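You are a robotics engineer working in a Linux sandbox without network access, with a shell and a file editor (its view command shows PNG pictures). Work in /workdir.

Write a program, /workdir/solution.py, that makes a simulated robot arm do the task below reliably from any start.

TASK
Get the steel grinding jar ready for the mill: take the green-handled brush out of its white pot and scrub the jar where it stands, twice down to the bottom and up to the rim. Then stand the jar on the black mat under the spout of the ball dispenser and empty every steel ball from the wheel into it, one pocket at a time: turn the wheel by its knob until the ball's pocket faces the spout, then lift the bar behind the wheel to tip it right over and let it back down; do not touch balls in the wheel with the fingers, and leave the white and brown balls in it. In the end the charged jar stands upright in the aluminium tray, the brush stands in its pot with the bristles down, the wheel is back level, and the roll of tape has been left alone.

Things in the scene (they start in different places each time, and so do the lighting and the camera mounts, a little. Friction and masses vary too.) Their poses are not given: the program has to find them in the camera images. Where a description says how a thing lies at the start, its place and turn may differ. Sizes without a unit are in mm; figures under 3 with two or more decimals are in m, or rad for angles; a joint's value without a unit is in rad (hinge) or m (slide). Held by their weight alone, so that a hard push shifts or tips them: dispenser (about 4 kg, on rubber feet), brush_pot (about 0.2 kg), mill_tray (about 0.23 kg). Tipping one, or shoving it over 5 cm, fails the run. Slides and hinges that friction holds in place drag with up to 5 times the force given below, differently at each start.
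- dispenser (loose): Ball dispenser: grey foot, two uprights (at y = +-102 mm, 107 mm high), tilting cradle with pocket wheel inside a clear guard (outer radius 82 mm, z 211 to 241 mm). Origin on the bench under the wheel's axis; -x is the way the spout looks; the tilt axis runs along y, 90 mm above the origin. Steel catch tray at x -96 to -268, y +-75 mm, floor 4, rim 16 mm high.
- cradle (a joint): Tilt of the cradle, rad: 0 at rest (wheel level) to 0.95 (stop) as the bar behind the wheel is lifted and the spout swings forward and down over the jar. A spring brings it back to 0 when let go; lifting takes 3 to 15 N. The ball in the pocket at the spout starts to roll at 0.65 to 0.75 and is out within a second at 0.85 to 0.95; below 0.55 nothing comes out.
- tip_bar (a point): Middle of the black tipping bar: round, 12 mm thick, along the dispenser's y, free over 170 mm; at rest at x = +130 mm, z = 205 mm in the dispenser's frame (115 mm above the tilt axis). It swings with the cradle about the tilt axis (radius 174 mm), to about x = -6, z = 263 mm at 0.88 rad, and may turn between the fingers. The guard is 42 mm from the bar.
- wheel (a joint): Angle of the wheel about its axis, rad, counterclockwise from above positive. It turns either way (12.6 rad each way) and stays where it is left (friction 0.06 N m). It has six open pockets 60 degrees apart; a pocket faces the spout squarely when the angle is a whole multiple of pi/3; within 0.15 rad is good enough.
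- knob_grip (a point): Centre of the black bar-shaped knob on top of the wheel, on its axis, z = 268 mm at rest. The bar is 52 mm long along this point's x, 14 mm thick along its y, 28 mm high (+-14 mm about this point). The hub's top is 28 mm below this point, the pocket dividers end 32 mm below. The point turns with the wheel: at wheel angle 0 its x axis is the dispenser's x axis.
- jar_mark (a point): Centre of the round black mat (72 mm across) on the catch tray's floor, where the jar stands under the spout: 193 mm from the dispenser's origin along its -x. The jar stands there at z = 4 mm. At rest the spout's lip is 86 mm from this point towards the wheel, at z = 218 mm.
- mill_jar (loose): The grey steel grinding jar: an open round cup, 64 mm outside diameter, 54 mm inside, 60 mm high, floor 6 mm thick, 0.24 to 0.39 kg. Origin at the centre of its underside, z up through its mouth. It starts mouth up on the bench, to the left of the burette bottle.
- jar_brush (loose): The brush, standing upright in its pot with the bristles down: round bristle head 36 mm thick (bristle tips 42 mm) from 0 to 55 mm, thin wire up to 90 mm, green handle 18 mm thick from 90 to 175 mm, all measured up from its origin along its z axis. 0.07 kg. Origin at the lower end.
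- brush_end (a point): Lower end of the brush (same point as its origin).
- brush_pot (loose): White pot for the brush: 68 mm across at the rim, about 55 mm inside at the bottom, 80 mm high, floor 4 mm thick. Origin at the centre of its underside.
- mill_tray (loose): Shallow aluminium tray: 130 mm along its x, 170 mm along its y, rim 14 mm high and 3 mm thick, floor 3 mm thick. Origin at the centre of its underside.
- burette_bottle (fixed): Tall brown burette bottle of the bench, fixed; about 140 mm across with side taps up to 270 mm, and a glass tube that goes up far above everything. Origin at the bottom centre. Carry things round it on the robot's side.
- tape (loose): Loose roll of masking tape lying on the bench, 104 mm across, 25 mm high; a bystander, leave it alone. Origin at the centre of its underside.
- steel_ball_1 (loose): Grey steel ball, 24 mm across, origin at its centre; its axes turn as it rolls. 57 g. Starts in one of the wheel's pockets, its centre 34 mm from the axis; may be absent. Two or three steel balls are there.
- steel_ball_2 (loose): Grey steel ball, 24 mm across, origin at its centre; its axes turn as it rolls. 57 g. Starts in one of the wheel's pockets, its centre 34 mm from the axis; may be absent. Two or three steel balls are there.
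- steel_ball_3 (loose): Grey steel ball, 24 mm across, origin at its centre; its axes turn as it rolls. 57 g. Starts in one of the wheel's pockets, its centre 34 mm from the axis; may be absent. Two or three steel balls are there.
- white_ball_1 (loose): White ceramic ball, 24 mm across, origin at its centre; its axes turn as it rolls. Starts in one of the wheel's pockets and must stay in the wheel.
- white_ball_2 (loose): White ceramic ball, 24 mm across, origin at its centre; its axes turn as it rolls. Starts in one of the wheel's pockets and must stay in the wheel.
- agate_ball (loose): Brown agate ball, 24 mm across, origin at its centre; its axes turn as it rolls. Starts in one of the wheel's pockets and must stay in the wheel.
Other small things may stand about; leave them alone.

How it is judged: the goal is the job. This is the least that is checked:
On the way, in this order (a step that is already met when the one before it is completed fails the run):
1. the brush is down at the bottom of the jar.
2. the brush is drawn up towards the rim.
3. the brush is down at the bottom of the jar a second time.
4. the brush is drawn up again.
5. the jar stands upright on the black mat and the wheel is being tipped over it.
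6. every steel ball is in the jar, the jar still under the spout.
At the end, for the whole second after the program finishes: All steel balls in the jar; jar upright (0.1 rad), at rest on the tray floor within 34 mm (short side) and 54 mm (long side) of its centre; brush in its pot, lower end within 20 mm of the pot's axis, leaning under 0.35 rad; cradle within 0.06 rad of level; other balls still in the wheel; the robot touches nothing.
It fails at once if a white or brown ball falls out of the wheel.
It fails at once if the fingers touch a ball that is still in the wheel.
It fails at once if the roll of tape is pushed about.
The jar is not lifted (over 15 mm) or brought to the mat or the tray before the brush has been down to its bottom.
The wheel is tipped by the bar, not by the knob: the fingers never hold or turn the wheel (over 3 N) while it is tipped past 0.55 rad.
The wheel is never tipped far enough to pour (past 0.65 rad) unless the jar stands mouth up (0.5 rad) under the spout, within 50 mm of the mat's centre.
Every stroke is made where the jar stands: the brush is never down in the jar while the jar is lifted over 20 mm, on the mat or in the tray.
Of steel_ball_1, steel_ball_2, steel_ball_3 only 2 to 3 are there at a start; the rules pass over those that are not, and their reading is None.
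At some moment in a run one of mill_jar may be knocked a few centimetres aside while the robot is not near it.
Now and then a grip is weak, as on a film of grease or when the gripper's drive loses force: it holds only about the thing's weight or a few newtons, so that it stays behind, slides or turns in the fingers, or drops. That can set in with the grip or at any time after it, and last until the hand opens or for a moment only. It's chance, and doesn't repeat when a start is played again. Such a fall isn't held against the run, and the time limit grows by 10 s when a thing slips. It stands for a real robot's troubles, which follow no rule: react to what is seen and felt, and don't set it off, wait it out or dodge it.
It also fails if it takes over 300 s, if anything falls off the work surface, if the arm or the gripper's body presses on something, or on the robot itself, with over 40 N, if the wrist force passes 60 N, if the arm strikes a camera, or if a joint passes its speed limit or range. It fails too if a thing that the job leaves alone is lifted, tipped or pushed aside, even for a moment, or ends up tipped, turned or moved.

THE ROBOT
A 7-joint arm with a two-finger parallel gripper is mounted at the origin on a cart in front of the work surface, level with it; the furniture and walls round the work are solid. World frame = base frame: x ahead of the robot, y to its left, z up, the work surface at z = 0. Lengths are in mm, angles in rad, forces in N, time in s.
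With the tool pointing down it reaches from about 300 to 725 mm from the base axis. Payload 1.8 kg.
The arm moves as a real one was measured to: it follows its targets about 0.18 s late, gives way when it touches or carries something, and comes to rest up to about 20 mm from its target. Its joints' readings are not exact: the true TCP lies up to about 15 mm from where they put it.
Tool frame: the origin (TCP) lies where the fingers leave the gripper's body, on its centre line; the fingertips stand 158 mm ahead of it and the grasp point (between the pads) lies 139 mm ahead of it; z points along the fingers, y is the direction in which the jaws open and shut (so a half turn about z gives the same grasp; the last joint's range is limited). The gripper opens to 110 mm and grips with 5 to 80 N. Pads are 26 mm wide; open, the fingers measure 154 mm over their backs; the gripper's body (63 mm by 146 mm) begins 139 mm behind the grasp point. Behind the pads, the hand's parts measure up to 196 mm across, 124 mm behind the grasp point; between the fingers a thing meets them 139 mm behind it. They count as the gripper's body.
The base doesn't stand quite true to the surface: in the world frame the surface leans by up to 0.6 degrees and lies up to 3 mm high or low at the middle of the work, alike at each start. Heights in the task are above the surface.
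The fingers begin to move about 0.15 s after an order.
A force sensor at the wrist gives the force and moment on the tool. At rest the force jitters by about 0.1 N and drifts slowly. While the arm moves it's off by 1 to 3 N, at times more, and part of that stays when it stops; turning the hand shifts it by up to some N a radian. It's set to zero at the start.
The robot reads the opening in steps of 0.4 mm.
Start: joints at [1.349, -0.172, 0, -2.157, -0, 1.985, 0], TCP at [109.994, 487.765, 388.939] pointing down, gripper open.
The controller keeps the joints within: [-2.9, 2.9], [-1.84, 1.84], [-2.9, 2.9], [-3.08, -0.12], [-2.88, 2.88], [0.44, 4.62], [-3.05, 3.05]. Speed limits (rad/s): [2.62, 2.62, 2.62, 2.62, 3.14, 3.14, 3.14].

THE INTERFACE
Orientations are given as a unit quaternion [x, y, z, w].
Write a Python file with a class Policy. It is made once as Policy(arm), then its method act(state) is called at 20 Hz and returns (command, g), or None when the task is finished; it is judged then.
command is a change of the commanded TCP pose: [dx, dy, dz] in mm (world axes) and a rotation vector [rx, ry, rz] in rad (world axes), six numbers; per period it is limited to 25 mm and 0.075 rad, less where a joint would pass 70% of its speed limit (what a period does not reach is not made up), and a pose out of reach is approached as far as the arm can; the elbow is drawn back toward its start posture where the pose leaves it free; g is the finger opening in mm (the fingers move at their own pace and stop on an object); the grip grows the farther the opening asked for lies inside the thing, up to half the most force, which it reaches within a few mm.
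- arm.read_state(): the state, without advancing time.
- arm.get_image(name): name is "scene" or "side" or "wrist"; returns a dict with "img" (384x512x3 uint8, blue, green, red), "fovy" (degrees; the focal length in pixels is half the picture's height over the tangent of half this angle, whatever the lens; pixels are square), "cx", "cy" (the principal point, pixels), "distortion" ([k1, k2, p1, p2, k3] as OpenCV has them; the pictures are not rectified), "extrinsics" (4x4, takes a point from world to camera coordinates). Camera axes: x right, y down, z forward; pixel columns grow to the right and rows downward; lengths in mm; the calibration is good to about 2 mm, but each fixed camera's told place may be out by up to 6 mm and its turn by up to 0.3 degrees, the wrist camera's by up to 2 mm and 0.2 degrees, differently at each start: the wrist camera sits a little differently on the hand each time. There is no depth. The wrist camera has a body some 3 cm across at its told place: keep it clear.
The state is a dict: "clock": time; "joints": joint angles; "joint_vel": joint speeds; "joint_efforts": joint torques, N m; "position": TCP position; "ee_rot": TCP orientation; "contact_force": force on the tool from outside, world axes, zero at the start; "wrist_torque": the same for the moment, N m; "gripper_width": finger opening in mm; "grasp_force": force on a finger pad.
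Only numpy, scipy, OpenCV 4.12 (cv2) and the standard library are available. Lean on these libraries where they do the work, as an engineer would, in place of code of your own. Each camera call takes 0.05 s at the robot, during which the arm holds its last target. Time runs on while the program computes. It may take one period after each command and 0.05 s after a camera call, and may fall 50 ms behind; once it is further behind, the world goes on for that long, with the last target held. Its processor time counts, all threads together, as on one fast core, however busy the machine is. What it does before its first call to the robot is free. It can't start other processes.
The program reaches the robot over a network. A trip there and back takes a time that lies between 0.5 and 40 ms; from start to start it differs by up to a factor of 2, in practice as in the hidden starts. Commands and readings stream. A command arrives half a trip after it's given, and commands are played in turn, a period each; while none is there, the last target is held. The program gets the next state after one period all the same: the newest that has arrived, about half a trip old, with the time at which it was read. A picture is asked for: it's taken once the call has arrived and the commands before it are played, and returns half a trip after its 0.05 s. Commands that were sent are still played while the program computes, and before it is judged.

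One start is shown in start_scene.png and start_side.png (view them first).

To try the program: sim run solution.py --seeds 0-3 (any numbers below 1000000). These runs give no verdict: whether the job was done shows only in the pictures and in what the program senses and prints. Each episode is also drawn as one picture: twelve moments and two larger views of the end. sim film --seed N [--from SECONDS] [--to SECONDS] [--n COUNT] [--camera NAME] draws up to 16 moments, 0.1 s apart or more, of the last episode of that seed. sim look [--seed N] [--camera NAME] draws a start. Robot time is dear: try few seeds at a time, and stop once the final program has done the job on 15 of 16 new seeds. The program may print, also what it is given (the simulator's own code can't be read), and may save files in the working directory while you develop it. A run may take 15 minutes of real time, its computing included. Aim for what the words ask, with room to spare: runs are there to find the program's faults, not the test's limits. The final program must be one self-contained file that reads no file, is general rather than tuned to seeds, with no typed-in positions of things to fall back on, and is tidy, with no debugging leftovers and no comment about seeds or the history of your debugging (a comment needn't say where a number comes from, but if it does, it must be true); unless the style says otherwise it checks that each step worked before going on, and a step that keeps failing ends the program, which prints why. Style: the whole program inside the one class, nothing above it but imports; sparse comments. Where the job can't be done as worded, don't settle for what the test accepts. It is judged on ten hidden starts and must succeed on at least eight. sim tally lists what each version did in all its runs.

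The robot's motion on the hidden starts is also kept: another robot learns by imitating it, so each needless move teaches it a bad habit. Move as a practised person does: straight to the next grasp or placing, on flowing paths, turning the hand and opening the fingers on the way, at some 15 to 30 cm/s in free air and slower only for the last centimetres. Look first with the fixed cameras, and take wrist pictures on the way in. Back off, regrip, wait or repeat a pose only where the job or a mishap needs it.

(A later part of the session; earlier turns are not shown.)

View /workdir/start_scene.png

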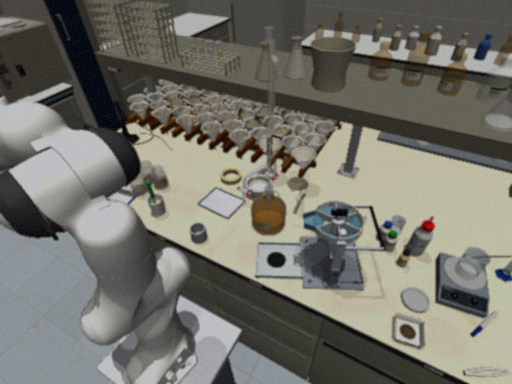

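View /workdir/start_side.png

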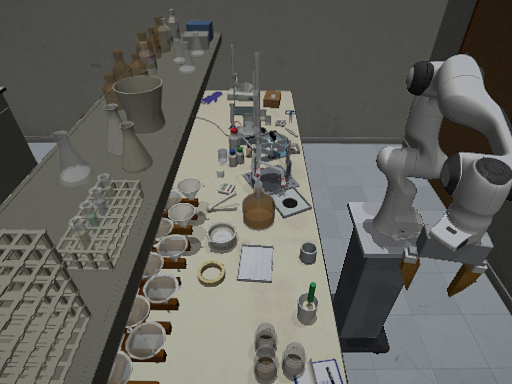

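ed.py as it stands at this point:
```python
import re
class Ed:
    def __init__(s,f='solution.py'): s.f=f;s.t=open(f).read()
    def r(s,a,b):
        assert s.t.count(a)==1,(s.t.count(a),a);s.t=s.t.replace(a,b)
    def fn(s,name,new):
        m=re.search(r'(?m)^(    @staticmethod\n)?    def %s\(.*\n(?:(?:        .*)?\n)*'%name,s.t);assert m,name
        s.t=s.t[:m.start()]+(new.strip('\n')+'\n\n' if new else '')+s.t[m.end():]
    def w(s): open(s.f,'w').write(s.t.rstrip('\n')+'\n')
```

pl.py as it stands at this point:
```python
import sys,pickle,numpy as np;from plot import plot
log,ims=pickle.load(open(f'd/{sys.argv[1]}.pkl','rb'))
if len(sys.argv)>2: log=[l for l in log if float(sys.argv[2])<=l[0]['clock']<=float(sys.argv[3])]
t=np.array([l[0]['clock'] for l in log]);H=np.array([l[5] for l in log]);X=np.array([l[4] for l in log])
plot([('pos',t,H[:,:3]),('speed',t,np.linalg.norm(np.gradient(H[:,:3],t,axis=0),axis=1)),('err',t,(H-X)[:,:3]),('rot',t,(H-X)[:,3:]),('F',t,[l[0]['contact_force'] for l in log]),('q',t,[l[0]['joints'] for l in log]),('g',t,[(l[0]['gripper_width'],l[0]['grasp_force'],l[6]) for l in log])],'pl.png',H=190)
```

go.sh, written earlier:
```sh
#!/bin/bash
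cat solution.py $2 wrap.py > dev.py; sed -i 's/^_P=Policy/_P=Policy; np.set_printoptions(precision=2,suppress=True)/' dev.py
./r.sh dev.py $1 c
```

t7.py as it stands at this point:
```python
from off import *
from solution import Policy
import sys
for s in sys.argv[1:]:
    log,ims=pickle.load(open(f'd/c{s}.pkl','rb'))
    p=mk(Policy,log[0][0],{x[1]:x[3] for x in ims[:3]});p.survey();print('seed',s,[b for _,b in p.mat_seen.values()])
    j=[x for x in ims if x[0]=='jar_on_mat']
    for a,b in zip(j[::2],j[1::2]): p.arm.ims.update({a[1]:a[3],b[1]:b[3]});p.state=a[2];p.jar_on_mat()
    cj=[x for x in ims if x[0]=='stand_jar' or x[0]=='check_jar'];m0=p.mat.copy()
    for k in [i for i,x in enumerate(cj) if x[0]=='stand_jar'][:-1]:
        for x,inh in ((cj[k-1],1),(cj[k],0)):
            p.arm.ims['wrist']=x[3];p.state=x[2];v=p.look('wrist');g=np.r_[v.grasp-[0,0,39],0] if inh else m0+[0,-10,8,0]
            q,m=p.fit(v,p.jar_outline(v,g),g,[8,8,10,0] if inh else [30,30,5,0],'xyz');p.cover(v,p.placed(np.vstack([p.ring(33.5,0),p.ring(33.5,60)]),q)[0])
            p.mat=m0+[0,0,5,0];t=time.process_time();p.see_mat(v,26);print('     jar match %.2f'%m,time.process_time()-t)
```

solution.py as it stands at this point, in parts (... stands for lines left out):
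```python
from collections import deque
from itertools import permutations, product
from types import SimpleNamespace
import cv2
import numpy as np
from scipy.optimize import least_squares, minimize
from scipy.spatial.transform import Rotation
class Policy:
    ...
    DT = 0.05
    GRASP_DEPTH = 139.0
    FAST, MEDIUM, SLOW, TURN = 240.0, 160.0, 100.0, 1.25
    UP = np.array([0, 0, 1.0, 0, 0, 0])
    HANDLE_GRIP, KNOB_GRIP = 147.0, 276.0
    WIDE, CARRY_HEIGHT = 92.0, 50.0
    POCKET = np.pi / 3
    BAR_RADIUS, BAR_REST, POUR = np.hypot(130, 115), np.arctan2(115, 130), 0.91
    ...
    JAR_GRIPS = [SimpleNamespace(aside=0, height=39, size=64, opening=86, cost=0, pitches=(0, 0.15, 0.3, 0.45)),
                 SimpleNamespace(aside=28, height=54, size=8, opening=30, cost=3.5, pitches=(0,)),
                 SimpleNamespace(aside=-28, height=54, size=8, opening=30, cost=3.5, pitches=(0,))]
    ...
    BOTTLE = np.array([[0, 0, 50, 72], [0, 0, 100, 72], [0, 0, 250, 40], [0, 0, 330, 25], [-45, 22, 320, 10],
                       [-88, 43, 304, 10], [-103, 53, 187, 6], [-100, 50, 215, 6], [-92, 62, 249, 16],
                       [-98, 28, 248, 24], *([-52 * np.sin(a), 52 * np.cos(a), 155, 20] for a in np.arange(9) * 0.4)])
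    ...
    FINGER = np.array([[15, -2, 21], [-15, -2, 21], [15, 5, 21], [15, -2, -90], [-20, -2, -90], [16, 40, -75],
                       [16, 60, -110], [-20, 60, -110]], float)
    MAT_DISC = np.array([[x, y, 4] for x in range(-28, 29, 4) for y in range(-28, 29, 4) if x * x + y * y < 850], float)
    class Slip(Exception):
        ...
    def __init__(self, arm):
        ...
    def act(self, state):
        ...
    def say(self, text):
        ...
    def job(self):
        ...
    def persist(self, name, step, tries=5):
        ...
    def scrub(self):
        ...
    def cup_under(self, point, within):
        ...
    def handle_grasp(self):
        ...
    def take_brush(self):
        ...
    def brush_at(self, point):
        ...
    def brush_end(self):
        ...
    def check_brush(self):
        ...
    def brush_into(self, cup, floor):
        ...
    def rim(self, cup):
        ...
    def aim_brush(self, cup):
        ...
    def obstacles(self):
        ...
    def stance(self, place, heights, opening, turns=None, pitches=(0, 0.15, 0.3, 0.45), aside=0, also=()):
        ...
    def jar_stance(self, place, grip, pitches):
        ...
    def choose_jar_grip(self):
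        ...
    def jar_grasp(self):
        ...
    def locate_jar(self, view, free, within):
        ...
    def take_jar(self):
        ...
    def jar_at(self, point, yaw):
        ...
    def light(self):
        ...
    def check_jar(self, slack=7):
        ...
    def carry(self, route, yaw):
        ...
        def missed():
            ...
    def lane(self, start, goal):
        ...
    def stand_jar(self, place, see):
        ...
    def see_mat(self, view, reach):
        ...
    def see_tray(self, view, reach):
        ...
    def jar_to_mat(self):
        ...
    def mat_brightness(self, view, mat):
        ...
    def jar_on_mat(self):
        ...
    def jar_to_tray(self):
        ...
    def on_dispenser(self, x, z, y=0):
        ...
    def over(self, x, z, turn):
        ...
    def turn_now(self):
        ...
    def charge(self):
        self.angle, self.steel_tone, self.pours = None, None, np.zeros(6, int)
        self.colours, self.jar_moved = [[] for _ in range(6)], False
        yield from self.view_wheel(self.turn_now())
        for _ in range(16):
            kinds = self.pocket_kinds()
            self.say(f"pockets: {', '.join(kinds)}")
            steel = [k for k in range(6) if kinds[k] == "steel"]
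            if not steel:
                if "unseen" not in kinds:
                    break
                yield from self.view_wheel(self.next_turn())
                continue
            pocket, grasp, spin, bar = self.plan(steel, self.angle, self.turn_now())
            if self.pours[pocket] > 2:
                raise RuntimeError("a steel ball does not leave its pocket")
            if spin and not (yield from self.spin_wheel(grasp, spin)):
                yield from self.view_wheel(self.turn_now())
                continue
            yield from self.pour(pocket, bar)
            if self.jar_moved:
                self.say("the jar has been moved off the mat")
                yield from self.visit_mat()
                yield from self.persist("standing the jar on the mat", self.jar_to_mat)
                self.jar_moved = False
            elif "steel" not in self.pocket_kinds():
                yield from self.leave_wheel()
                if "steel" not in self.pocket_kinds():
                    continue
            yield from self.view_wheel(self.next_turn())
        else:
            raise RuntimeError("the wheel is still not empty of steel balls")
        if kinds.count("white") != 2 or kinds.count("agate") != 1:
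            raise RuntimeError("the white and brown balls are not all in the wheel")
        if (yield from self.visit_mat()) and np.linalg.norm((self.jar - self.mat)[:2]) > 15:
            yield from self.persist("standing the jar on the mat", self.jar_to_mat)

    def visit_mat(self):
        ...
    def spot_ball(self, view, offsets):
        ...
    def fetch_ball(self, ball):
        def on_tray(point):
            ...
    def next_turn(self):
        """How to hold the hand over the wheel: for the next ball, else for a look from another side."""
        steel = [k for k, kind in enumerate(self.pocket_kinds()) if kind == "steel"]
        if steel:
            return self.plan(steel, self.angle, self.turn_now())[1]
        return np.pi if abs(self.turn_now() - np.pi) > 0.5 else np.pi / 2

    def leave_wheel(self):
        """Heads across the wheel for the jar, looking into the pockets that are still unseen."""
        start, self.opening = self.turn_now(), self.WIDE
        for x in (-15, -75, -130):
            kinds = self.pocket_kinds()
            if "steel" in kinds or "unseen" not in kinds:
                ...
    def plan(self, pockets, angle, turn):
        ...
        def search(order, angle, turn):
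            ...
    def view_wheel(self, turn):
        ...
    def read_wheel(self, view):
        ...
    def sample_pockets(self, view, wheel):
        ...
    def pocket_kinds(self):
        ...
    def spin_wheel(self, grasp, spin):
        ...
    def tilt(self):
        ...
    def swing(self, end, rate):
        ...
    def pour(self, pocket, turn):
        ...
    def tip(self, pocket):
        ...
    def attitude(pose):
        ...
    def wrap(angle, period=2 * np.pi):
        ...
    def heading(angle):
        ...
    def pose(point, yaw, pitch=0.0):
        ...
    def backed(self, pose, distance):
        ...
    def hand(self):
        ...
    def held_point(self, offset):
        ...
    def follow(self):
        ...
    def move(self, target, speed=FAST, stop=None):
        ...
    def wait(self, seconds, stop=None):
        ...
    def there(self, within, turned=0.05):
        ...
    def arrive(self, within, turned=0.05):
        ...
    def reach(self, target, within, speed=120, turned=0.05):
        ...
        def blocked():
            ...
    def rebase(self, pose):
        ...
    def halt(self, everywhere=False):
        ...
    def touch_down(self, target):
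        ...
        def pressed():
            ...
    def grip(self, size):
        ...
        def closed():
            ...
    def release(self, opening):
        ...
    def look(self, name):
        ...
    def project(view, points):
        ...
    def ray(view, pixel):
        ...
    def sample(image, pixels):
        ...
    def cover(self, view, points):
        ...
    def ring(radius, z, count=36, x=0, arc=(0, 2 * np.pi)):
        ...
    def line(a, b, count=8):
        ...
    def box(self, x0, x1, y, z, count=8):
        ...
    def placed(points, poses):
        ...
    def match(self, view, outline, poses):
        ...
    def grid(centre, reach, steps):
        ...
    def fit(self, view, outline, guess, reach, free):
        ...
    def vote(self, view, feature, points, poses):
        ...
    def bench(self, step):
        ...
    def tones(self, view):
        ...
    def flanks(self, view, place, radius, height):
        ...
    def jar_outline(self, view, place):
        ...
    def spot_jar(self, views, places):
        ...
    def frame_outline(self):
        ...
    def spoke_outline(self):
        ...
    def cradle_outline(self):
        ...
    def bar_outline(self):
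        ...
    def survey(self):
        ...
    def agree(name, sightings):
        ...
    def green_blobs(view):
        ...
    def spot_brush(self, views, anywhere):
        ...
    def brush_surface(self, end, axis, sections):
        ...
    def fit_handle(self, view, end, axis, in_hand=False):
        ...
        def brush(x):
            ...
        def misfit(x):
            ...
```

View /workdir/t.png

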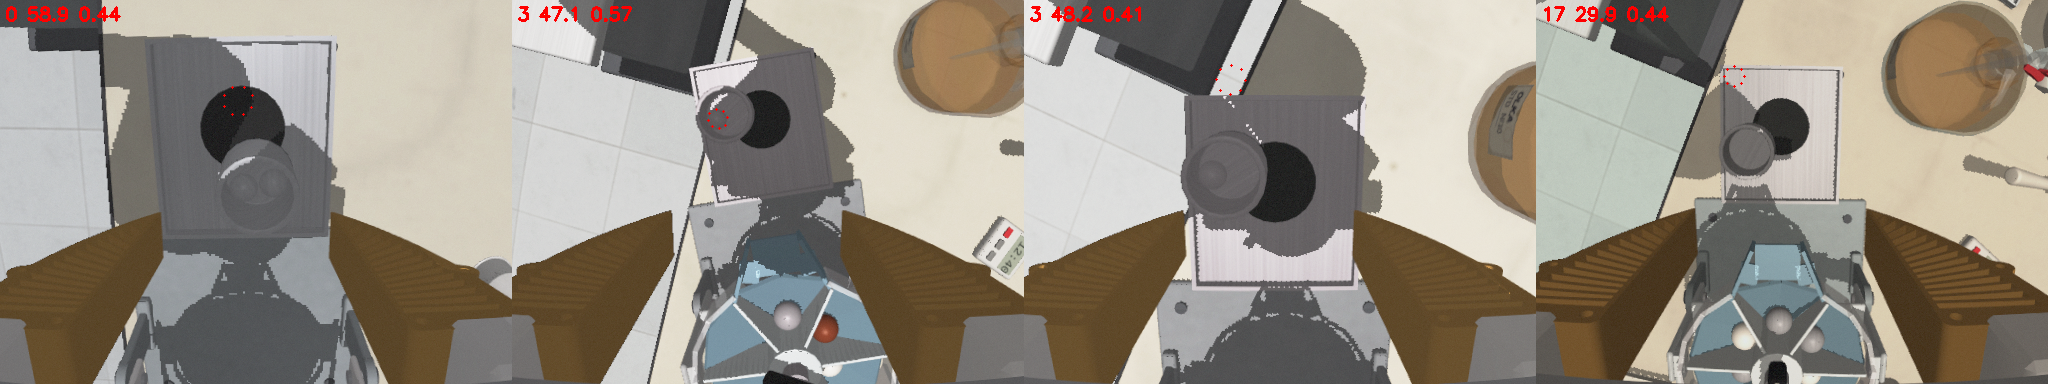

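```bash
cd /workdir && cat > e4.py <<'E'
from ed import Ed
e=Ed()
e.r("near[1] > 0.8 * far[1]","near[1] > (0.75 if self.held else 0.92) * far[1]")
e.r('''        _, end, middle = max(sightings, key=lambda sighting: sighting[0])
        self.brush''','''        _, cup, best = max(sightings, key=lambda sighting: sighting[0])
        middle = np.mean([seen for _, _, seen in sightings if np.linalg.norm(seen - best) < 25], axis=0)
        end = np.r_[middle[:2], 4] if anywhere else cup[:3] + [0, 0, 5]
        self.brush''')
e.r('''sightings.append((size, np.r_[cup[:2], 4 if anywhere else cup[2] + 5], middle))''','''sightings.append((size, cup, middle))''')
e.r('''            if match < 0.5 or not self.pours.any():
                return tries > 0
            self.say("a ball has missed the jar")
            try:
                yield from self.fetch_ball(ball)
''','''            astray = np.linalg.norm((self.jar - self.mat)[:2]) > 15
            if match < (0.49 if astray else 0.58) or not self.pours.any():
                return tries > 0
            self.say("a ball has missed the jar")
            try:
                yield from self.fetch_ball(ball)
''')
e.w()
E
python3 e4.py; ./go.sh 40-43 inj_miss.py | grep -v -e greys -e "DBG wheel" -e "DBG bar" -e "DBG near" -e "in hand \[  " -e "touched" -e "DBG brush" -e "DBG pot" -e pockets -e array
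```

```text
seed 40: ran (96.77 s, 0.11 s of it while the program computed)
  peaks (forces smoothed over 0.04 s; joint_speed as a share of its limit): {'wrist_N': 13.83, 'joint_speed': 0.42}
  printed:
      0.0 s  DBG stance [1.88 0.  ] wanted 1.88 gap 52 cost 0.0
      3.8 s  DBG grip 15.1 40
      5.9 s  DBG jar [-6.54  4.27  0.    0.  ] 0.37
     14.3 s  DBG stance [1.88 0.  ] wanted 1.88 gap 30 cost 0.0
     15.7 s  DBG jar [-0.36 -4.03  0.52  0.  ] 0.80
     17.2 s  DBG grip 61.2 40
     17.2 s  DBG gripped [-2.9   1.74 -0.82  0.  ] 0.60
     17.9 s  DBG jar in hand [-0.17 -0.14  0.28  0.  ] 0.59 0.59 -3.3
    INJECT dir 1.2045078779719205
     19.8 s  DBG jar in hand [0.02 0.59 0.75 0.  ] 0.51 0.51 -1.5
     19.8 s  DBG mat [ -7. -21.   0.   0.] edge 0.050 rim 0.34
     21.2 s  DBG down True [ 3.7  -0.9   3.07 -0.   -0.   -0.  ]
     22.1 s  DBG jar [-0.2  -1.39  2.28  0.  ] 0.68
     22.1 s  DBG stands [16.14 36.25]
     25.4 s  DBG grip 11.7 40
     29.9 s  DBG grip 8.3 40
     32.2 s  DBG tilt 0.922
     38.6 s  DBG grip 11.7 40
     40.5 s  DBG on mat [0.8  0.25]
     40.5 s  the jar has been moved off the mat
     45.7 s  DBG jar [-12.74  41.01   0.     0.  ] 0.76
     45.7 s  DBG stray 0.65
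     45.7 s  a ball has missed the jar
     45.7 s  DBG stance [ 2.58 -0.3 ] wanted 1.88 gap 18 cost inf
     46.8 s  DBG ball -55 -57 [-0.15  0.48  0.  ] 0.60
     48.6 s  DBG ball down [ 2.56 -0.77 18.37 -0.    0.   -0.  ]
     48.9 s  DBG grip 17.4 40
     49.7 s  DBG stance [2.08 0.  ] wanted 1.88 gap 14 cost 1.9
     52.5 s  DBG jar [1.68 1.53 0.   0.  ] 0.74
     52.5 s  DBG stray 0.41
     52.5 s  DBG stance [0.88 0.  ] wanted 1.88 gap -9 cost 9.8
     52.5 s  DBG stance [1.18 0.  ] wanted 1.88 gap -9 cost 9.5
     52.5 s  DBG stance [1.88 0.  ] wanted 1.88 gap 22 cost 0.0
     52.8 s  DBG jar [ 0.55  1.35 -6.97  0.  ] 0.79
     54.3 s  DBG grip 5.7 40
     54.3 s  DBG gripped [-0.56 -1.07  6.01  0.  ] 0.36
     55.1 s  DBG jar in hand [ 0.46  0.11 -0.32  0.  ] 0.36 0.36 -3.7
     55.8 s  DBG jar in hand [ 0.57 -0.6   0.17  0.  ] 0.36 0.36 -3.5
     55.8 s  DBG mat [1. 2. 0. 0.] edge 0.175 rim 0.34
     57.1 s  DBG down True [ 0.92 -0.07 -1.9   0.   -0.   -0.01]
     58.0 s  DBG jar [ 0.6  -1.03  1.81  0.  ] 0.55
     58.0 s  DBG mat [0. 0. 0. 0.] edge 0.263 rim 0.44
     58.0 s  DBG stands [1.5  1.11]
     60.6 s  DBG on mat [0.   0.03]
     63.6 s  DBG grip 8.3 40
     64.3 s  DBG on mat [0.   0.03]
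     66.0 s  DBG tilt 0.919
     73.1 s  DBG grip 12.1 40
     76.7 s  DBG on mat [0.   0.01]
     79.3 s  DBG grip 8.7 40
     80.0 s  DBG on mat [0.   0.01]
     81.7 s  DBG tilt 0.915
     86.4 s  DBG jar [-1.41  1.98  0.    0.  ] 0.70
     86.4 s  DBG stray 0.32
     86.4 s  DBG stance [1.68 0.  ] wanted 1.88 gap 21 cost 0.2
     87.2 s  DBG jar [ 1.41  2.22 -3.38  0.  ] 0.69
     88.7 s  DBG grip 61.6 40
     88.7 s  DBG gripped [-0.8   2.15  1.93  0.  ] 0.46
     88.7 s  DBG stance [1.88 0.  ] wanted 1.88 gap 74 cost 0.0
     89.4 s  DBG jar in hand [-1.02 -0.37 -4.06  0.  ] 0.44 0.46 -4.6
     92.6 s  DBG jar in hand [-1.42 -0.13 -1.39  0.  ] 0.54 0.54 -4.5
     92.6 s  DBG tray [ 2.91 -6.95  0.   -0.  ] 0.53
     94.0 s  DBG down True [ 1.86  0.37 -2.95 -0.   -0.   -0.  ]
     94.9 s  DBG jar [ 1.82 -0.44  0.06  0.  ] 0.79
     94.9 s  DBG tray [-1.08 -0.47  0.    0.01] 0.71
     94.9 s  DBG stands [4.67 1.  ]
     95.5 s  finished
    TAG 25572325_3366
seed 41: ran (76.08 s, 0.11 s of it while the program computed)
  peaks (forces smoothed over 0.04 s; joint_speed as a share of its limit): {'wrist_N': 15.39, 'joint_speed': 0.44}
  printed:
      0.0 s  DBG stance [2.06 0.  ] wanted 2.06 gap 106 cost 0.0
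      3.3 s  DBG grip 15.1 40
      5.6 s  DBG jar [-1.48 -0.79  0.    0.  ] 0.34
     14.4 s  DBG stance [2.06 0.  ] wanted 2.06 gap 81 cost 0.0
     16.0 s  DBG jar [-0.94  0.25 -2.13  0.  ] 0.74
     17.4 s  DBG grip 61.6 40
     17.4 s  DBG gripped [-2.78  3.27  1.02  0.  ] 0.54
     18.2 s  DBG jar in hand [-0.11 -0.3   0.89  0.  ] 0.54 0.54 -3.5
    INJECT dir 4.180518380234709
     20.5 s  DBG jar in hand [0.32 0.6  0.69 0.  ] 0.53 0.53 -2.4
     20.5 s  DBG mat [-1. -8.  0.  0.] edge 0.175 rim 0.43
     22.1 s  DBG down True [-0.25  1.3   2.62  0.   -0.   -0.01]
     23.0 s  DBG jar [ 1.66 -2.21  1.75  0.  ] 0.68
     23.0 s  DBG stands [-16.79 -30.21]
     28.4 s  DBG grip 8.7 40
     30.7 s  DBG tilt 0.926
     36.1 s  DBG grip 11.7 40
     39.7 s  DBG on mat [0.08 0.67]
     39.7 s  the jar has been moved off the mat
     41.4 s  DBG jar [-0.99 -5.11  0.    0.  ] 0.64
     41.4 s  DBG stray 0.83
     41.4 s  a ball has missed the jar
     41.4 s  DBG stance [ 1.66 -0.3 ] wanted 2.06 gap 20 cost 1.6
     42.5 s  DBG ball -53 45 [-0.52  3.12  0.  ] 0.79
     44.4 s  DBG ball down [-1.16 -3.1   9.47 -0.    0.   -0.  ]
     44.6 s  DBG grip 18.9 40
     45.4 s  DBG stance [2.06 0.  ] wanted 2.06 gap 65 cost 0.0
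     48.0 s  DBG jar [0.64 3.08 0.   0.  ] 0.60
     48.0 s  DBG stray 0.38
     48.0 s  DBG stance [2.06 0.  ] wanted 2.06 gap 66 cost 0.0
     48.5 s  DBG jar [-0.1  -0.68 -0.91  0.  ] 0.60
     49.9 s  DBG grip 61.2 40
     49.9 s  DBG gripped [-1.05  1.78 -0.38  0.  ] 0.51
     50.6 s  DBG jar in hand [-0.28  0.24  0.27  0.  ] 0.50 0.50 -4.4
     51.3 s  DBG jar in hand [-0.11 -0.05 -0.97  0.  ] 0.50 0.50 -3.7
     51.3 s  DBG mat [0. 0. 0. 0.] edge 0.175 rim 0.41
     52.6 s  DBG down True [ 1.12  0.08 -3.05 -0.    0.   -0.  ]
     53.5 s  DBG jar [ 0.39 -1.1   1.37  0.  ] 0.64
     53.5 s  DBG mat [0. 0. 0. 0.] edge 0.250 rim 0.48
     53.5 s  DBG stands [1.61 0.85]
     56.2 s  DBG on mat [0.   0.12]
     59.2 s  DBG grip 8.7 40
     59.8 s  DBG on mat [0.   0.12]
     61.6 s  DBG tilt 0.923
     66.3 s  DBG jar [-1.57 -3.84  0.    0.  ] 0.62
     66.3 s  DBG stray 0.36
     66.3 s  DBG stance [2.06 0.  ] wanted 2.06 gap 45 cost 0.0
     66.7 s  DBG jar [ 0.63  2.59 -0.58  0.  ] 0.63
     68.2 s  DBG grip 61.2 40
     68.2 s  DBG gripped [-1.01  1.8  -0.2   0.  ] 0.50
     68.2 s  DBG stance [2.06 0.  ] wanted 2.06 gap 155 cost 0.0
     68.9 s  DBG jar in hand [-0.11  0.2   0.31  0.  ] 0.53 0.53 -4.7
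     72.1 s  DBG jar in hand [0.23 0.23 0.28 0.  ] 0.53 0.54 -4.1
     72.1 s  DBG tray [ 7.83 -8.13  0.   -0.01] 0.57
     73.4 s  DBG down True [ 1.33  0.52 -2.84 -0.   -0.    0.  ]
     74.3 s  DBG jar [ 0.84 -0.19  0.    0.  ] 0.77
     74.3 s  DBG tray [-2.32 -0.29  0.    0.  ] 0.69
     74.3 s  DBG stands [ 4.53 -0.  ]
     74.8 s  finished
    TAG 25503430_3367
seed 42: ran (89.57 s, 0.15 s of it while the program computed)
  peaks (forces smoothed over 0.04 s; joint_speed as a share of its limit): {'wrist_N': 16.88, 'joint_speed': 0.43}
  printed:
      0.0 s  DBG stance [2.03 0.  ] wanted 2.03 gap 157 cost 0.0
      3.5 s  DBG grip 15.1 40
      5.5 s  DBG jar [-7.82  0.18  0.    0.  ] 0.32
     13.6 s  DBG stance [2.03 0.  ] wanted 2.03 gap 60 cost 0.0
     15.0 s  DBG jar [ 1.55 -3.69  4.11  0.  ] 0.82
     16.4 s  DBG grip 60.9 40
     16.4 s  DBG gripped [-2.14  0.47 -2.91  0.  ] 0.58
     17.1 s  DBG jar in hand [ 0.   -0.4   0.14  0.  ] 0.58 0.58 -4.1
    INJECT dir 2.6719312572595513
     19.7 s  DBG jar in hand [ 0.12 -0.12 -0.83  0.  ] 0.51 0.51 -2.7
     19.7 s  DBG mat [-1. -7.  0.  0.] edge 0.182 rim 0.49
     21.3 s  DBG down True [ 0.29 -0.04  1.17 -0.    0.   -0.01]
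     22.1 s  DBG jar [ 1.66 -1.02  0.07  0.  ] 0.78
     22.1 s  DBG stands [-30.28  17.55]
     25.5 s  DBG grip 11.7 40
     30.3 s  DBG grip 8.3 40
     32.6 s  DBG tilt 0.923
     37.3 s  DBG grip 11.7 40
     39.3 s  DBG on mat [0.52 0.87]
     39.3 s  the jar has been moved off the mat
     40.9 s  DBG jar [-53.99 -21.92   0.     0.  ] 0.68
     40.9 s  DBG stray 0.68
     40.9 s  a ball has missed the jar
     40.9 s  DBG stance [ 1.03 -0.3 ] wanted 2.03 gap 24 cost 2.2
     42.4 s  DBG ball -56 48 [3.35 4.47 0.  ] 0.77
     44.4 s  DBG ball down [ 0.64 -5.4  17.98 -0.   -0.   -0.01]
     44.7 s  DBG grip 18.5 40
     45.5 s  DBG stance [2.03 0.  ] wanted 2.03 gap 83 cost 0.0
     48.3 s  DBG jar [0.8  1.77 0.   0.  ] 0.70
     48.3 s  DBG stray 0.36
     48.3 s  DBG stance [2.03 0.  ] wanted 2.03 gap 78 cost 0.0
     48.8 s  DBG jar [-0.46  0.73  2.46  0.  ] 0.70
     50.3 s  DBG grip 62.0 40
     50.3 s  DBG gripped [ 3.53 -1.27  0.96  0.  ] 0.52
     51.0 s  DBG jar in hand [ 0.01 -0.47  0.07  0.  ] 0.49 0.50 -5.3
     51.8 s  DBG jar in hand [ 0.28 -0.56 -1.14  0.  ] 0.50 0.49 -3.9
     51.8 s  DBG mat [-2. -1.  0.  0.] edge 0.130 rim 0.33
     53.1 s  DBG down True [-0.05  1.   -5.71 -0.   -0.   -0.  ]
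     54.0 s  DBG jar [ 1.11 -0.32  0.39  0.  ] 0.76
     54.0 s  DBG mat [2. 1. 0. 0.] edge 0.181 rim 0.52
     54.0 s  DBG stands [-0.13 -0.98]
     56.6 s  DBG on mat [0.   0.02]
     59.6 s  DBG grip 8.3 40
     60.3 s  DBG on mat [0.   0.03]
     62.1 s  DBG tilt 0.923
     67.5 s  DBG grip 12.1 40
     69.5 s  DBG on mat [0. 0.]
     72.4 s  DBG grip 8.3 40
     73.0 s  DBG on mat [0. 0.]
     74.8 s  DBG tilt 0.920
     79.6 s  DBG jar [-2.81  0.02  0.    0.  ] 0.70
     79.6 s  DBG stray 0.40
     79.6 s  DBG stance [2.03 0.  ] wanted 2.03 gap 50 cost 0.0
     80.1 s  DBG jar [-0.92  2.47  1.8   0.  ] 0.67
     81.5 s  DBG grip 62.0 40
     81.5 s  DBG gripped [-1.41  1.14 -0.44  0.  ] 0.52
     81.5 s  DBG stance [2.03 0.  ] wanted 2.03 gap 121 cost 0.0
     82.2 s  DBG jar in hand [ 0.49 -0.85 -1.63  0.  ] 0.47 0.47 -5.9
     85.5 s  DBG jar in hand [ 0.03 -0.04  0.23  0.  ] 0.60 0.60 -5.0
     85.5 s  DBG tray [11.47 -7.77  0.   -0.01] 0.62
     86.9 s  DBG down True [ 0.56  0.36 -2.73 -0.   -0.   -0.  ]
     87.7 s  DBG jar [0.85 0.44 0.41 0.  ] 0.85
     87.7 s  DBG tray [-0.39 -0.66  0.   -0.01] 0.71
     87.7 s  DBG stands [1.68 1.6 ]
     88.2 s  finished
    TAG 25536388_3369
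seed 43: ran (86.63 s, 0.11 s of it while the program computed)
  peaks (forces smoothed over 0.04 s; joint_speed as a share of its limit): {'wrist_N': 10.27, 'joint_speed': 0.46}
  printed:
      0.0 s  DBG stance [2.09 0.  ] wanted 2.09 gap 97 cost 0.0
      3.5 s  DBG grip 15.1 40
      6.1 s  DBG jar [-0.86 -4.3   0.    0.  ] 0.33
     15.2 s  DBG stance [2.09 0.  ] wanted 2.09 gap 69 cost 0.0
     17.1 s  DBG jar [ 0.04 -0.26 -7.    0.  ] 0.82
     18.6 s  DBG grip 62.4 40
     18.6 s  DBG gripped [-2.91  2.79  3.87  0.  ] 0.59
     19.3 s  DBG jar in hand [-0.01 -0.43 -0.09  0.  ] 0.58 0.58 -3.9
    INJECT dir 5.895144602317998
     21.5 s  DBG jar in hand [ 0.98 -0.09 -3.4   0.  ] 0.53 0.53 -2.4
     21.5 s  DBG mat [ -4. -15.   0.   0.] edge 0.113 rim 0.39
     23.1 s  DBG down True [ 3.3  -0.22  1.63  0.   -0.   -0.  ]
     24.0 s  DBG jar [ 0.48 -1.87  1.93  0.  ] 0.75
     24.0 s  DBG stands [ 37.02 -11.4 ]
     29.2 s  DBG grip 6.0 40
     31.5 s  DBG tilt 0.929
     37.1 s  DBG grip 11.3 40
     39.9 s  DBG on mat [0.45 0.58]
     39.9 s  the jar has been moved off the mat
     41.7 s  DBG jar [-1.61 -3.02  0.    0.  ] 0.71
     41.7 s  DBG stray 0.86
     41.7 s  a ball has missed the jar
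     41.7 s  DBG stance [1.79 0.  ] wanted 2.09 gap 9 cost 3.7
     42.6 s  DBG ball -4 -2 [2.03 3.48 0.  ] 0.77
     44.5 s  DBG ball down [ 0.6  -0.14  5.47 -0.    0.    0.  ]
     44.8 s  DBG grip 16.3 40
     45.6 s  DBG stance [2.09 0.15] wanted 2.09 gap 37 cost 0.6
     48.0 s  DBG jar [1.18 1.59 0.   0.  ] 0.75
     48.0 s  DBG stray 0.43
     48.0 s  DBG stance [2.09 0.15] wanted 2.09 gap 36 cost 0.6
     48.4 s  DBG jar [ 1.43 -1.4  -2.5   0.  ] 0.73
     49.9 s  DBG grip 60.9 40
     49.9 s  DBG gripped [-1.35  1.82  1.57  0.  ] 0.51
     50.6 s  DBG jar in hand [-0.37 -0.09 -0.67  0.  ] 0.48 0.48 -4.6
     51.3 s  DBG jar in hand [ 0.78 -0.05 -0.07  0.  ] 0.54 0.54 -3.4
     51.3 s  DBG mat [0. 2. 0. 0.] edge 0.325 rim 0.34
     52.6 s  DBG down True [ 0.44 -0.61 -2.7  -0.   -0.   -0.01]
     53.5 s  DBG jar [ 1.87 -2.34 -0.74  0.  ] 0.66
     53.5 s  DBG mat [ 0. -1.  0.  0.] edge 0.300 rim 0.41
     53.5 s  DBG stands [2.85 1.02]
     56.2 s  DBG on mat [0.42 0.9 ]
     56.2 s  the jar has been moved off the mat
     58.5 s  DBG jar [-53.17   6.79   0.     0.  ] 0.72
     58.5 s  DBG stray 0.38
     58.5 s  DBG stance [2.09 0.  ] wanted 2.09 gap 75 cost 0.0
     59.0 s  DBG jar [-0.29  2.09 -1.38  0.  ] 0.77
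     60.5 s  DBG grip 60.9 40
     60.5 s  DBG gripped [ 3.79 -0.58  4.97  0.  ] 0.50
     61.2 s  DBG jar in hand [ 0.55 -0.37  0.14  0.  ] 0.52 0.52 -4.8
     62.0 s  DBG jar in hand [-0.34  0.13  0.29  0.  ] 0.47 0.48 -3.4
     62.0 s  DBG mat [-1. -1.  0.  0.] edge 0.163 rim 0.39
     63.2 s  DBG down True [-0.57  0.48 -3.62 -0.    0.    0.  ]
     64.1 s  DBG jar [ 3.13 -1.61 -0.38  0.  ] 0.77
     64.1 s  DBG mat [0. 0. 0. 0.] edge 0.275 rim 0.48
     64.1 s  DBG stands [2.26 1.65]
     66.7 s  DBG on mat [0.08 0.05]
     69.4 s  DBG grip 6.0 40
     70.1 s  DBG on mat [0.13 0.05]
     71.9 s  DBG tilt 0.934
     76.6 s  DBG jar [-4.28  0.21  0.    0.  ] 0.71
     76.6 s  DBG stray 0.32
     76.6 s  DBG stance [2.09 0.  ] wanted 2.09 gap 48 cost 0.0
     77.1 s  DBG jar [ 1.96 -0.19 -4.43  0.  ] 0.71
     78.6 s  DBG grip 60.5 40
     78.6 s  DBG gripped [-1.63  2.34  4.09  0.  ] 0.52
     78.6 s  DBG stance [2.09 0.  ] wanted 2.09 gap 111 cost 0.0
     79.3 s  DBG jar in hand [ 0.03  0.15 -0.41  0.  ] 0.48 0.48 -5.0
     82.5 s  DBG jar in hand [-0.18 -0.21  0.35  0.  ] 0.53 0.53 -3.5
     82.5 s  DBG tray [ 14.72 -17.52   0.     0.01] 0.54
     83.9 s  DBG down True [ 1.4   1.04 -2.93 -0.   -0.   -0.  ]
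     84.8 s  DBG jar [1.33 0.07 1.23 0.  ] 0.80
     84.8 s  DBG tray [-0.53 -0.5   0.   -0.  ] 0.71
     84.8 s  DBG stands [2.94 2.13]
     85.3 s  finished
    TAG 25576729_3368
seed 40 drawn, picture: /workdir/pics/film_84_40.png
seed 41 drawn, picture: /workdir/pics/film_84_41.png
seed 42 drawn, picture: /workdir/pics/film_84_42.png
seed 43 drawn, picture: /workdir/pics/film_84_43.png
4 run
```

```bash
cd /workdir && cat > fin.py <<'E'
import sys,pickle,cv2,numpy as np
o=[]
for s in sys.argv[1:]:
    log,ims=pickle.load(open(f'd/c{s}.pkl','rb'));w=[x for x in ims if x[1]=='wrist']
    a=w[-1][3]['img'][40:340,106:406].copy();b=cv2.resize([x for x in w if x[0] in('leave_wheel','view_wheel')][-1][3]['img'][:,64:448],(300,300));i=np.vstack([a,b]);cv2.putText(i,s,(5,20),0,.7,(0,0,255),2);o.append(i)
n=min(len(o),6)
while len(o)%n:o.append(o[0]*0)
cv2.imwrite('w.png',np.vstack([np.hstack(o[i:i+n]) for i in range(0,len(o),n)]))
E
python3 fin.py 40 41 42 43; grep pockets last.log; python3 pl.py c40 >/dev/null
```

View /workdir/w.png

```text
     23.9 s  pockets: white, steel, steel, unseen, white, steel
     37.1 s  pockets: white, empty, steel, agate, white, steel
     60.6 s  pockets: white, empty, steel, agate, white, steel
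     71.8 s  pockets: white, empty, empty, agate, white, steel
     84.8 s  pockets: white, empty, empty, agate, white, empty
     25.1 s  pockets: steel, empty, agate, unseen, white, white
     34.7 s  pockets: unseen, empty, agate, steel, white, white
     56.2 s  pockets: empty, empty, agate, steel, white, white
     64.7 s  pockets: empty, empty, agate, empty, white, white
     24.2 s  pockets: steel, steel, agate, unseen, white, steel
     36.0 s  pockets: steel, empty, agate, unseen, white, steel
     56.6 s  pockets: steel, empty, agate, white, white, steel
     66.1 s  pockets: unseen, empty, agate, white, white, steel
     78.3 s  pockets: empty, empty, agate, white, white, empty
     25.8 s  pockets: steel, white, empty, unseen, steel, agate
     35.7 s  pockets: unseen, white, empty, white, steel, agate
     56.2 s  pockets: unseen, white, empty, white, steel, agate
     66.7 s  pockets: unseen, white, empty, white, steel, agate
     75.3 s  pockets: empty, white, empty, white, empty, agate
```

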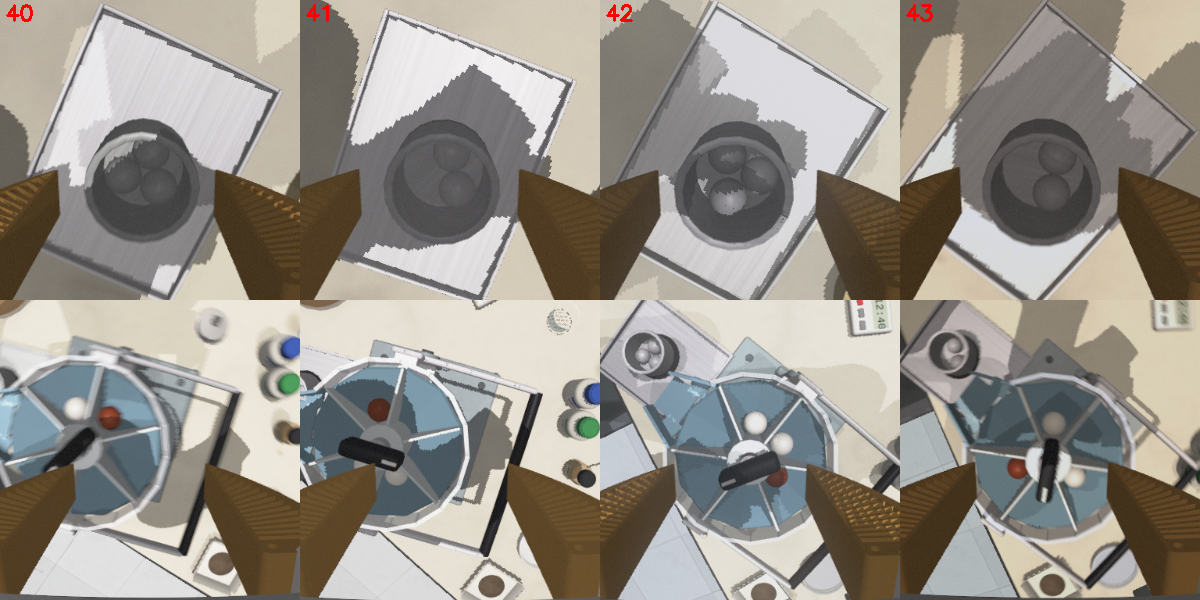

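```bash
cd /workdir && cat > e5.py <<'E'
from ed import Ed
e=Ed()
e.r('''        costs[np.abs(np.arctan2(place[1], place[0]) - options[:, 0]) > 2.75] = np.inf
''','''        costs += 50 * np.maximum(np.abs(np.arctan2(place[1], place[0]) - options[:, 0]) - 2.75, 0)
''')
e.w()
E
python3 e5.py; cat > inj_slip.py <<'E'

class Policy(Policy):
    # (generator, occurrence of grip under it, delay after grip, kind)
    TABLE={(399,377):[('scrub',1,0,'grease'),('spin_wheel',1,.5,'grease'),('tip',2,.7,'force'),('jar_to_tray',1,2.0,'grease')],
           (385,297):[('scrub',1,4.4,'grease'),('jar_to_mat',1,1.6,'grease'),('tip',1,1.3,'force'),('jar_to_tray',1,0,'grease')],
           (396,334):[('scrub',1,1.3,'grease')],
           (404,356):[('scrub',1,7.3,'grease')],
           (432,374):[('scrub',1,1.9,'grease')],
           (417,278):[('scrub',1,7.7,'grease')],
           }
    _plan=None;_on=None;_was=None
    def act(s,state):
        if s._on and s._on[0]=='grease': state=dict(state,gripper_width=s._on[1],grasp_force=40.)
        c=super().act(state)
        if c is None: return c
        if s._plan is None:
            s._plan=s.TABLE[min(s.TABLE,key=lambda k:np.linalg.norm(s.pot[:2]-k))];s._n={};s._due=None
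        g=s.steps;n=[]
        while g is not None and getattr(g,'gi_frame',None): n.append(g.gi_code.co_name);g=g.gi_yieldfrom
        if s.held and not s._was:
            for name in n:
                s._n[name]=s._n.get(name,0)+1
                for p in s._plan:
                    if p[0]==name and p[1]==s._n[name]: s._due=(state['clock']+p[2],p[3],s.held)
        s._was=s.held
        if s._due and state['clock']>=s._due[0]: s._on=s._due[1:];s._due=None;s.say(f'INJECT {s._on} {n[-3:]} {s.hand()[:3]}')
        if s._on and s.opening>s._on[1]: s._on=None
        return (c[0],s._on[1]+(7 if s._on[0]=='grease' else 22)) if s._on else c
E
./go.sh 5,8,16,7 inj_slip.py | grep -v -e greys -e "DBG wheel" -e "DBG bar" -e "DBG near" -e "DBG pot" -e pockets -e array -e stance -e "on mat" -e "DBG grip " -e "DBG mat" -e "DBG tray"
```

```text
seed 5: ran (90.71 s, 0.12 s of it while the program computed)
  peaks (forces smoothed over 0.04 s; joint_speed as a share of its limit): {'wrist_N': 10.38, 'joint_speed': 0.41}
  printed:
      2.0 s  DBG brush [3.39 0.1  4.08] [-0.01 -0.02  1.  ]
      3.5 s  INJECT ('grease', 15.120000000000001) ['scrub', 'brush_into', 'move'] [413.08 375.32 152.44]
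      4.2 s  DBG in hand [ -1.44  -0.05 160.75] [ 0.02 -0.01 -1.  ] slid 11.8
      5.6 s  scrubbing the jar: the brush slid 12 mm in the fingers
      7.5 s  DBG brush [3.27 1.86 5.3 ] [-0.01 -0.02  1.  ]
      9.6 s  DBG in hand [  4.97  -0.18 148.11] [-0.03  0.   -1.  ] slid -0.5
     11.1 s  DBG in hand [  5.06  -0.16 148.12] [-0.03  0.   -1.  ] slid -0.5
     11.1 s  DBG jar [-0.77  3.84  0.    0.  ] 0.24
     12.6 s  DBG touched True at 1.4 lateral [ 3.39 -2.12]
     13.5 s  DBG in hand [  4.53  -0.36 148.02] [-0.03  0.   -1.  ] slid -0.6
     14.7 s  DBG touched True at 1.5 lateral [ 0.06 -0.06]
     15.3 s  DBG in hand [  4.85  -0.17 148.06] [-0.03  0.   -1.  ] slid -0.6
     16.7 s  DBG in hand [  5.06  -0.1  148.17] [-0.03  0.   -1.  ] slid -0.5
     18.3 s  DBG touched True at 1.8 lateral [0.89 0.52]
     19.1 s  DBG brush back [1.36 0.73 4.16] [-0.   -0.02  1.  ]
     20.6 s  DBG jar [ 0.31 -9.62  0.45  0.  ] 0.82
     22.1 s  DBG gripped [-2.24  2.96  1.44  0.  ] 0.60
     22.8 s  DBG jar in hand [ 0.5  -1.61 -0.43  0.  ] 0.59 0.59 -4.3
     24.9 s  DBG jar in hand [ 0.77 -1.01 -0.13  0.  ] 0.54 0.54 -3.3
     26.1 s  DBG down True [-1.03  1.87  0.32  0.    0.    0.  ]
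     27.0 s  DBG jar [ 0.58 -1.67  1.42  0.  ] 0.79
     27.0 s  DBG stands [0.01 0.58]
     30.8 s  INJECT ('grease', 11.340000000000002) ['spin_wheel', 'arrive', 'wait'] [ 493.9  -322.06  282.56]
     31.4 s  the jar has been moved off the mat
     33.0 s  DBG jar [ 46.46 -21.29   0.     0.  ] 0.62
     33.0 s  DBG stray 0.37
     33.9 s  DBG jar [0.95 3.87 1.1  0.  ] 0.75
     35.3 s  DBG gripped [-0.09  1.81 -0.63  0.  ] 0.59
     36.0 s  DBG jar in hand [-0.3   0.14 -0.83  0.  ] 0.57 0.57 -4.3
     36.8 s  DBG jar in hand [ 1.68 -0.08 -0.17  0.  ] 0.55 0.55 -3.5
     38.1 s  DBG down True [ 1.36 -0.16 -2.18 -0.    0.   -0.  ]
     39.0 s  DBG jar [-0.88 -1.31 -0.52  0.  ] 0.79
     39.0 s  DBG stands [1.9  0.87]
     47.0 s  DBG tilt 0.929
     57.7 s  INJECT ('force', 6.048) ['pour', 'tip', 'swing'] [ 530.26 -412.61  245.58]
     59.4 s  DBG tilt 0.858
     71.0 s  DBG tilt 0.920
     75.7 s  DBG jar [-3.05  0.47  0.    0.  ] 0.72
     75.7 s  DBG stray 0.43
     76.2 s  DBG jar [0.77 2.63 6.66 0.  ] 0.78
     77.6 s  DBG gripped [ 0.14 -0.67 -7.59  0.  ] 0.52
     78.3 s  DBG jar in hand [ 0.03  0.25 -0.09  0.  ] 0.52 0.52 -5.5
     79.6 s  INJECT ('grease', 60.858000000000004) ['jar_to_tray', 'carry', 'move'] [361.82  13.08 102.16]
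     80.1 s  DBG light
     80.1 s  DBG jar in hand [-0.49  4.72 -7.56  0.  ] 0.03 0.08 -0.0
     80.6 s  standing the jar in the tray: the jar slid in the fingers
     81.4 s  DBG jar [-22.28  26.28 -13.54   0.  ] 0.14
     82.0 s  DBG jar [12.93  4.16 -2.56  0.  ] 0.55
     83.7 s  DBG gripped [1.51 2.86 0.53 0.  ] 0.57
     84.5 s  DBG jar in hand [ 0.41  0.1  -0.05  0.  ] 0.55 0.55 -5.6
     86.7 s  DBG jar in hand [-0.27 -0.05  0.95  0.  ] 0.59 0.59 -4.6
     88.0 s  DBG down True [ 2.5   0.23  2.22 -0.01 -0.01 -0.  ]
     88.9 s  DBG jar [ 1.38  0.16 -0.05  0.  ] 0.86
     88.9 s  DBG stands [3.59 0.9 ]
     89.4 s  finished
    TAG 25776683_3498
seed 8: ran (98.0 s, 0.12 s of it while the program computed)
  peaks (forces smoothed over 0.04 s; joint_speed as a share of its limit): {'wrist_N': 14.48, 'joint_speed': 0.41}
  printed:
      2.1 s  DBG brush [-1.76  2.72  4.07] [-0.01 -0.01  1.  ]
      4.2 s  DBG in hand [  4.63   0.08 147.42] [-0.02 -0.01 -1.  ] slid -0.6
      5.5 s  DBG in hand [  4.53   0.12 147.26] [-0.02 -0.01 -1.  ] slid -0.7
      5.5 s  DBG jar [-6.16 -2.07  0.    0.  ] 0.31
      7.3 s  DBG touched True at 0.5 lateral [2.3  0.45]
      8.0 s  INJECT ('grease', 15.120000000000001) ['scrub', 'arrive', 'wait'] [451.97 158.2  194.11]
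      8.1 s  DBG in hand [  4.78  -0.02 147.37] [-0.02 -0.01 -1.  ] slid -0.6
      8.7 s  DBG touched True at 44.6 lateral [0.02 0.99]
      8.7 s  the brush did not reach the floor
      9.4 s  DBG in hand [  3.4    2.52 196.  ] [-0.01  0.   -1.  ] slid 48.0
     10.9 s  scrubbing the jar: the brush slid 48 mm in the fingers
     12.6 s  DBG brush [  50.05 -145.81    5.12] [-0.   -0.01  1.  ]
     14.5 s  DBG touched True at -1.0 lateral [ 1.82 -0.57]
     15.0 s  DBG in hand [  3.18  -0.08 152.55] [-0.02 -0.01 -1.  ] slid 3.7
     16.3 s  DBG in hand [  3.1    0.04 152.48] [-0.02 -0.01 -1.  ] slid 3.7
     18.3 s  DBG touched True at 0.6 lateral [0.4 1.8]
     19.1 s  DBG brush back [0.55 1.4  4.18] [-0.01 -0.02  1.  ]
     20.5 s  DBG jar [ 0.19 -5.01 -5.39  0.  ] 0.81
     22.0 s  DBG gripped [-2.79  2.23  2.25  0.  ] 0.58
     22.7 s  DBG jar in hand [-0.32 -0.4   0.04  0.  ] 0.55 0.55 -3.3
     23.6 s  INJECT ('grease', 60.480000000000004) ['jar_to_mat', 'carry', 'move'] [393.33  87.09  89.81]
     24.0 s  DBG light
     24.0 s  DBG jar in hand [ -5.27   5.91 -13.41   0.  ] 0.03 0.08 -0.7
     24.5 s  standing the jar on the mat: the jar slid in the fingers
     25.4 s  DBG jar [-38.5    0.13  -0.67   0.  ] 0.78
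     25.7 s  DBG jar [ 0.34 -0.5  -0.14  0.  ] 0.80
     27.4 s  DBG gripped [-0.2   1.68  0.27  0.  ] 0.56
     28.1 s  DBG jar in hand [0.08 0.14 0.49 0.  ] 0.55 0.55 -2.7
     29.8 s  DBG jar in hand [0.19 0.13 0.6  0.  ] 0.55 0.55 -1.9
     30.9 s  DBG down True [ 0.22  1.02  3.    0.   -0.   -0.  ]
     31.8 s  DBG jar [ 1.69 -1.86 -0.49  0.  ] 0.74
     31.8 s  DBG stands [1.64 1.31]
     37.1 s  the jar has been moved off the mat
     38.9 s  DBG jar [20.96 30.33  0.    0.  ] 0.70
     38.9 s  DBG stray 0.38
     39.7 s  DBG jar [ 0.9   3.45 -0.69  0.  ] 0.77
     41.1 s  DBG gripped [-1.23  1.83  1.86  0.  ] 0.52
     41.8 s  DBG jar in hand [-0.34  0.18 -0.74  0.  ] 0.50 0.50 -2.4
     42.4 s  DBG jar in hand [0.79 0.33 0.01 0.  ] 0.51 0.52 -1.5
     43.7 s  DBG down True [ 0.06 -0.65 -1.87  0.   -0.   -0.  ]
     44.6 s  DBG jar [ 0.01 -1.48  0.56  0.  ] 0.76
     44.6 s  DBG stands [ 1.91 -0.94]
     51.2 s  INJECT ('force', 6.048) ['pour', 'tip', 'wait'] [ 487.93 -348.28  272.38]
     52.4 s  DBG tilt 0.875
     67.2 s  DBG tilt 0.929
     79.7 s  DBG tilt 0.927
     84.5 s  DBG jar [-4.64  1.16  0.    0.  ] 0.70
     84.5 s  DBG stray 0.42
     84.9 s  DBG jar [0.19 3.81 3.51 0.  ] 0.73
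     86.3 s  DBG gripped [-0.31  0.17 -4.08  0.  ] 0.50
     86.3 s  INJECT ('grease', 60.480000000000004) ['jar_to_tray', 'carry', 'move'] [ 379.17 -139.27   48.65]
     87.0 s  DBG jar in hand [ -4.14   2.03 -22.94   0.  ] 0.17 0.57 -0.9
     88.2 s  standing the jar in the tray: the jar slid in the fingers
     88.6 s  DBG jar [ 0.8  -0.28  0.18  0.  ] 0.74
     90.0 s  DBG gripped [-1.28 -2.23 -0.55  0.  ] 0.49
     90.7 s  DBG jar in hand [-0.29  0.13 -0.12  0.  ] 0.50 0.50 -5.0
     93.8 s  DBG jar in hand [-0.22  0.61  1.14  0.  ] 0.59 0.59 -3.9
     95.3 s  DBG down True [ 2.38  1.21 -2.78 -0.   -0.   -0.  ]
     96.2 s  DBG jar [ 1.67 -1.09 -0.18  0.  ] 0.81
     96.2 s  DBG stands [3.62 0.23]
     96.7 s  finished
    TAG 25815833_3497
seed 16: stopped at 14.10 s: the arm or the gripper's body pressed on something with over 40 N (arm wrist2 on burette_bottle_c2) (14.1 s, 0.12 s of it while the program computed)
  peaks (forces smoothed over 0.04 s; joint_speed as a share of its limit): {'wrist_N': 5.78, 'joint_speed': 0.7}
  printed:
      2.1 s  DBG brush [-2.86  6.45  4.08] [-0.01 -0.01  1.  ]
      4.2 s  DBG in hand [  3.77  -0.98 147.85] [-0.02  0.   -1.  ] slid -0.3
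      4.8 s  INJECT ('grease', 15.120000000000001) ['brush_into', 'aim_brush', 'move'] [410.78 322.77 258.5 ]
      5.6 s  DBG in hand [ 58.42  -3.43 181.01] [-0.4  -0.02 -0.92] slid 33.7
      5.6 s  DBG jar [-3.47  1.27  0.    0.  ] 0.22
      8.5 s  DBG in hand [143.4  -23.23 105.84] [-0.98  0.17 -0.15] slid -43.0
      8.5 s  DBG touched False at 17.8 lateral [-57.64  92.96]
      8.5 s  the brush did not reach the floor
     10.7 s  scrubbing the jar: the hand's camera does not find the brush
     12.8 s  DBG brush [-17.6  -71.91   3.73] [ 0.46 -0.62  0.64]
seed 7: ran (17.29 s, 0.12 s of it while the program computed)
  peaks (forces smoothed over 0.04 s; joint_speed as a share of its limit): {'wrist_N': 9.05, 'joint_speed': 0.29}
  printed:
      2.1 s  DBG brush [-2.21  1.76  4.07] [-0.01 -0.01  1.  ]
      4.2 s  DBG in hand [  3.81   0.12 147.31] [-0.02 -0.01 -1.  ] slid -0.7
      5.7 s  DBG in hand [  3.86   0.27 147.38] [-0.02 -0.01 -1.  ] slid -0.6
      5.7 s  DBG jar [-4.3  -1.21  0.    0.  ] 0.34
      7.4 s  DBG touched True at 0.1 lateral [2.3  0.09]
      8.3 s  DBG in hand [  3.92   0.01 147.31] [-0.02 -0.01 -1.  ] slid -0.7
      9.6 s  DBG touched True at 0.2 lateral [1.01 0.15]
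     10.1 s  DBG in hand [  4.09  -0.77 147.74] [-0.02 -0.   -1.  ] slid -0.2
     10.8 s  INJECT ('grease', 15.120000000000001) ['brush_into', 'aim_brush', 'move'] [415.6  198.55 254.31]
     11.5 s  DBG in hand [-44.6  -17.43 140.76] [ 0.22  0.04 -0.97] slid -8.4
     14.6 s  scrubbing the jar: the hand's camera does not find the brush
     15.9 s  giving up: no standing brush is to be seen
    TAG 25652853_3499
seed 5 drawn, picture: /workdir/pics/film_88_5.png
seed 7 drawn, picture: /workdir/pics/film_88_7.png
seed 8 drawn, picture: /workdir/pics/film_88_8.png
seed 16 drawn, picture: /workdir/pics/film_88_16.png
4 run
```

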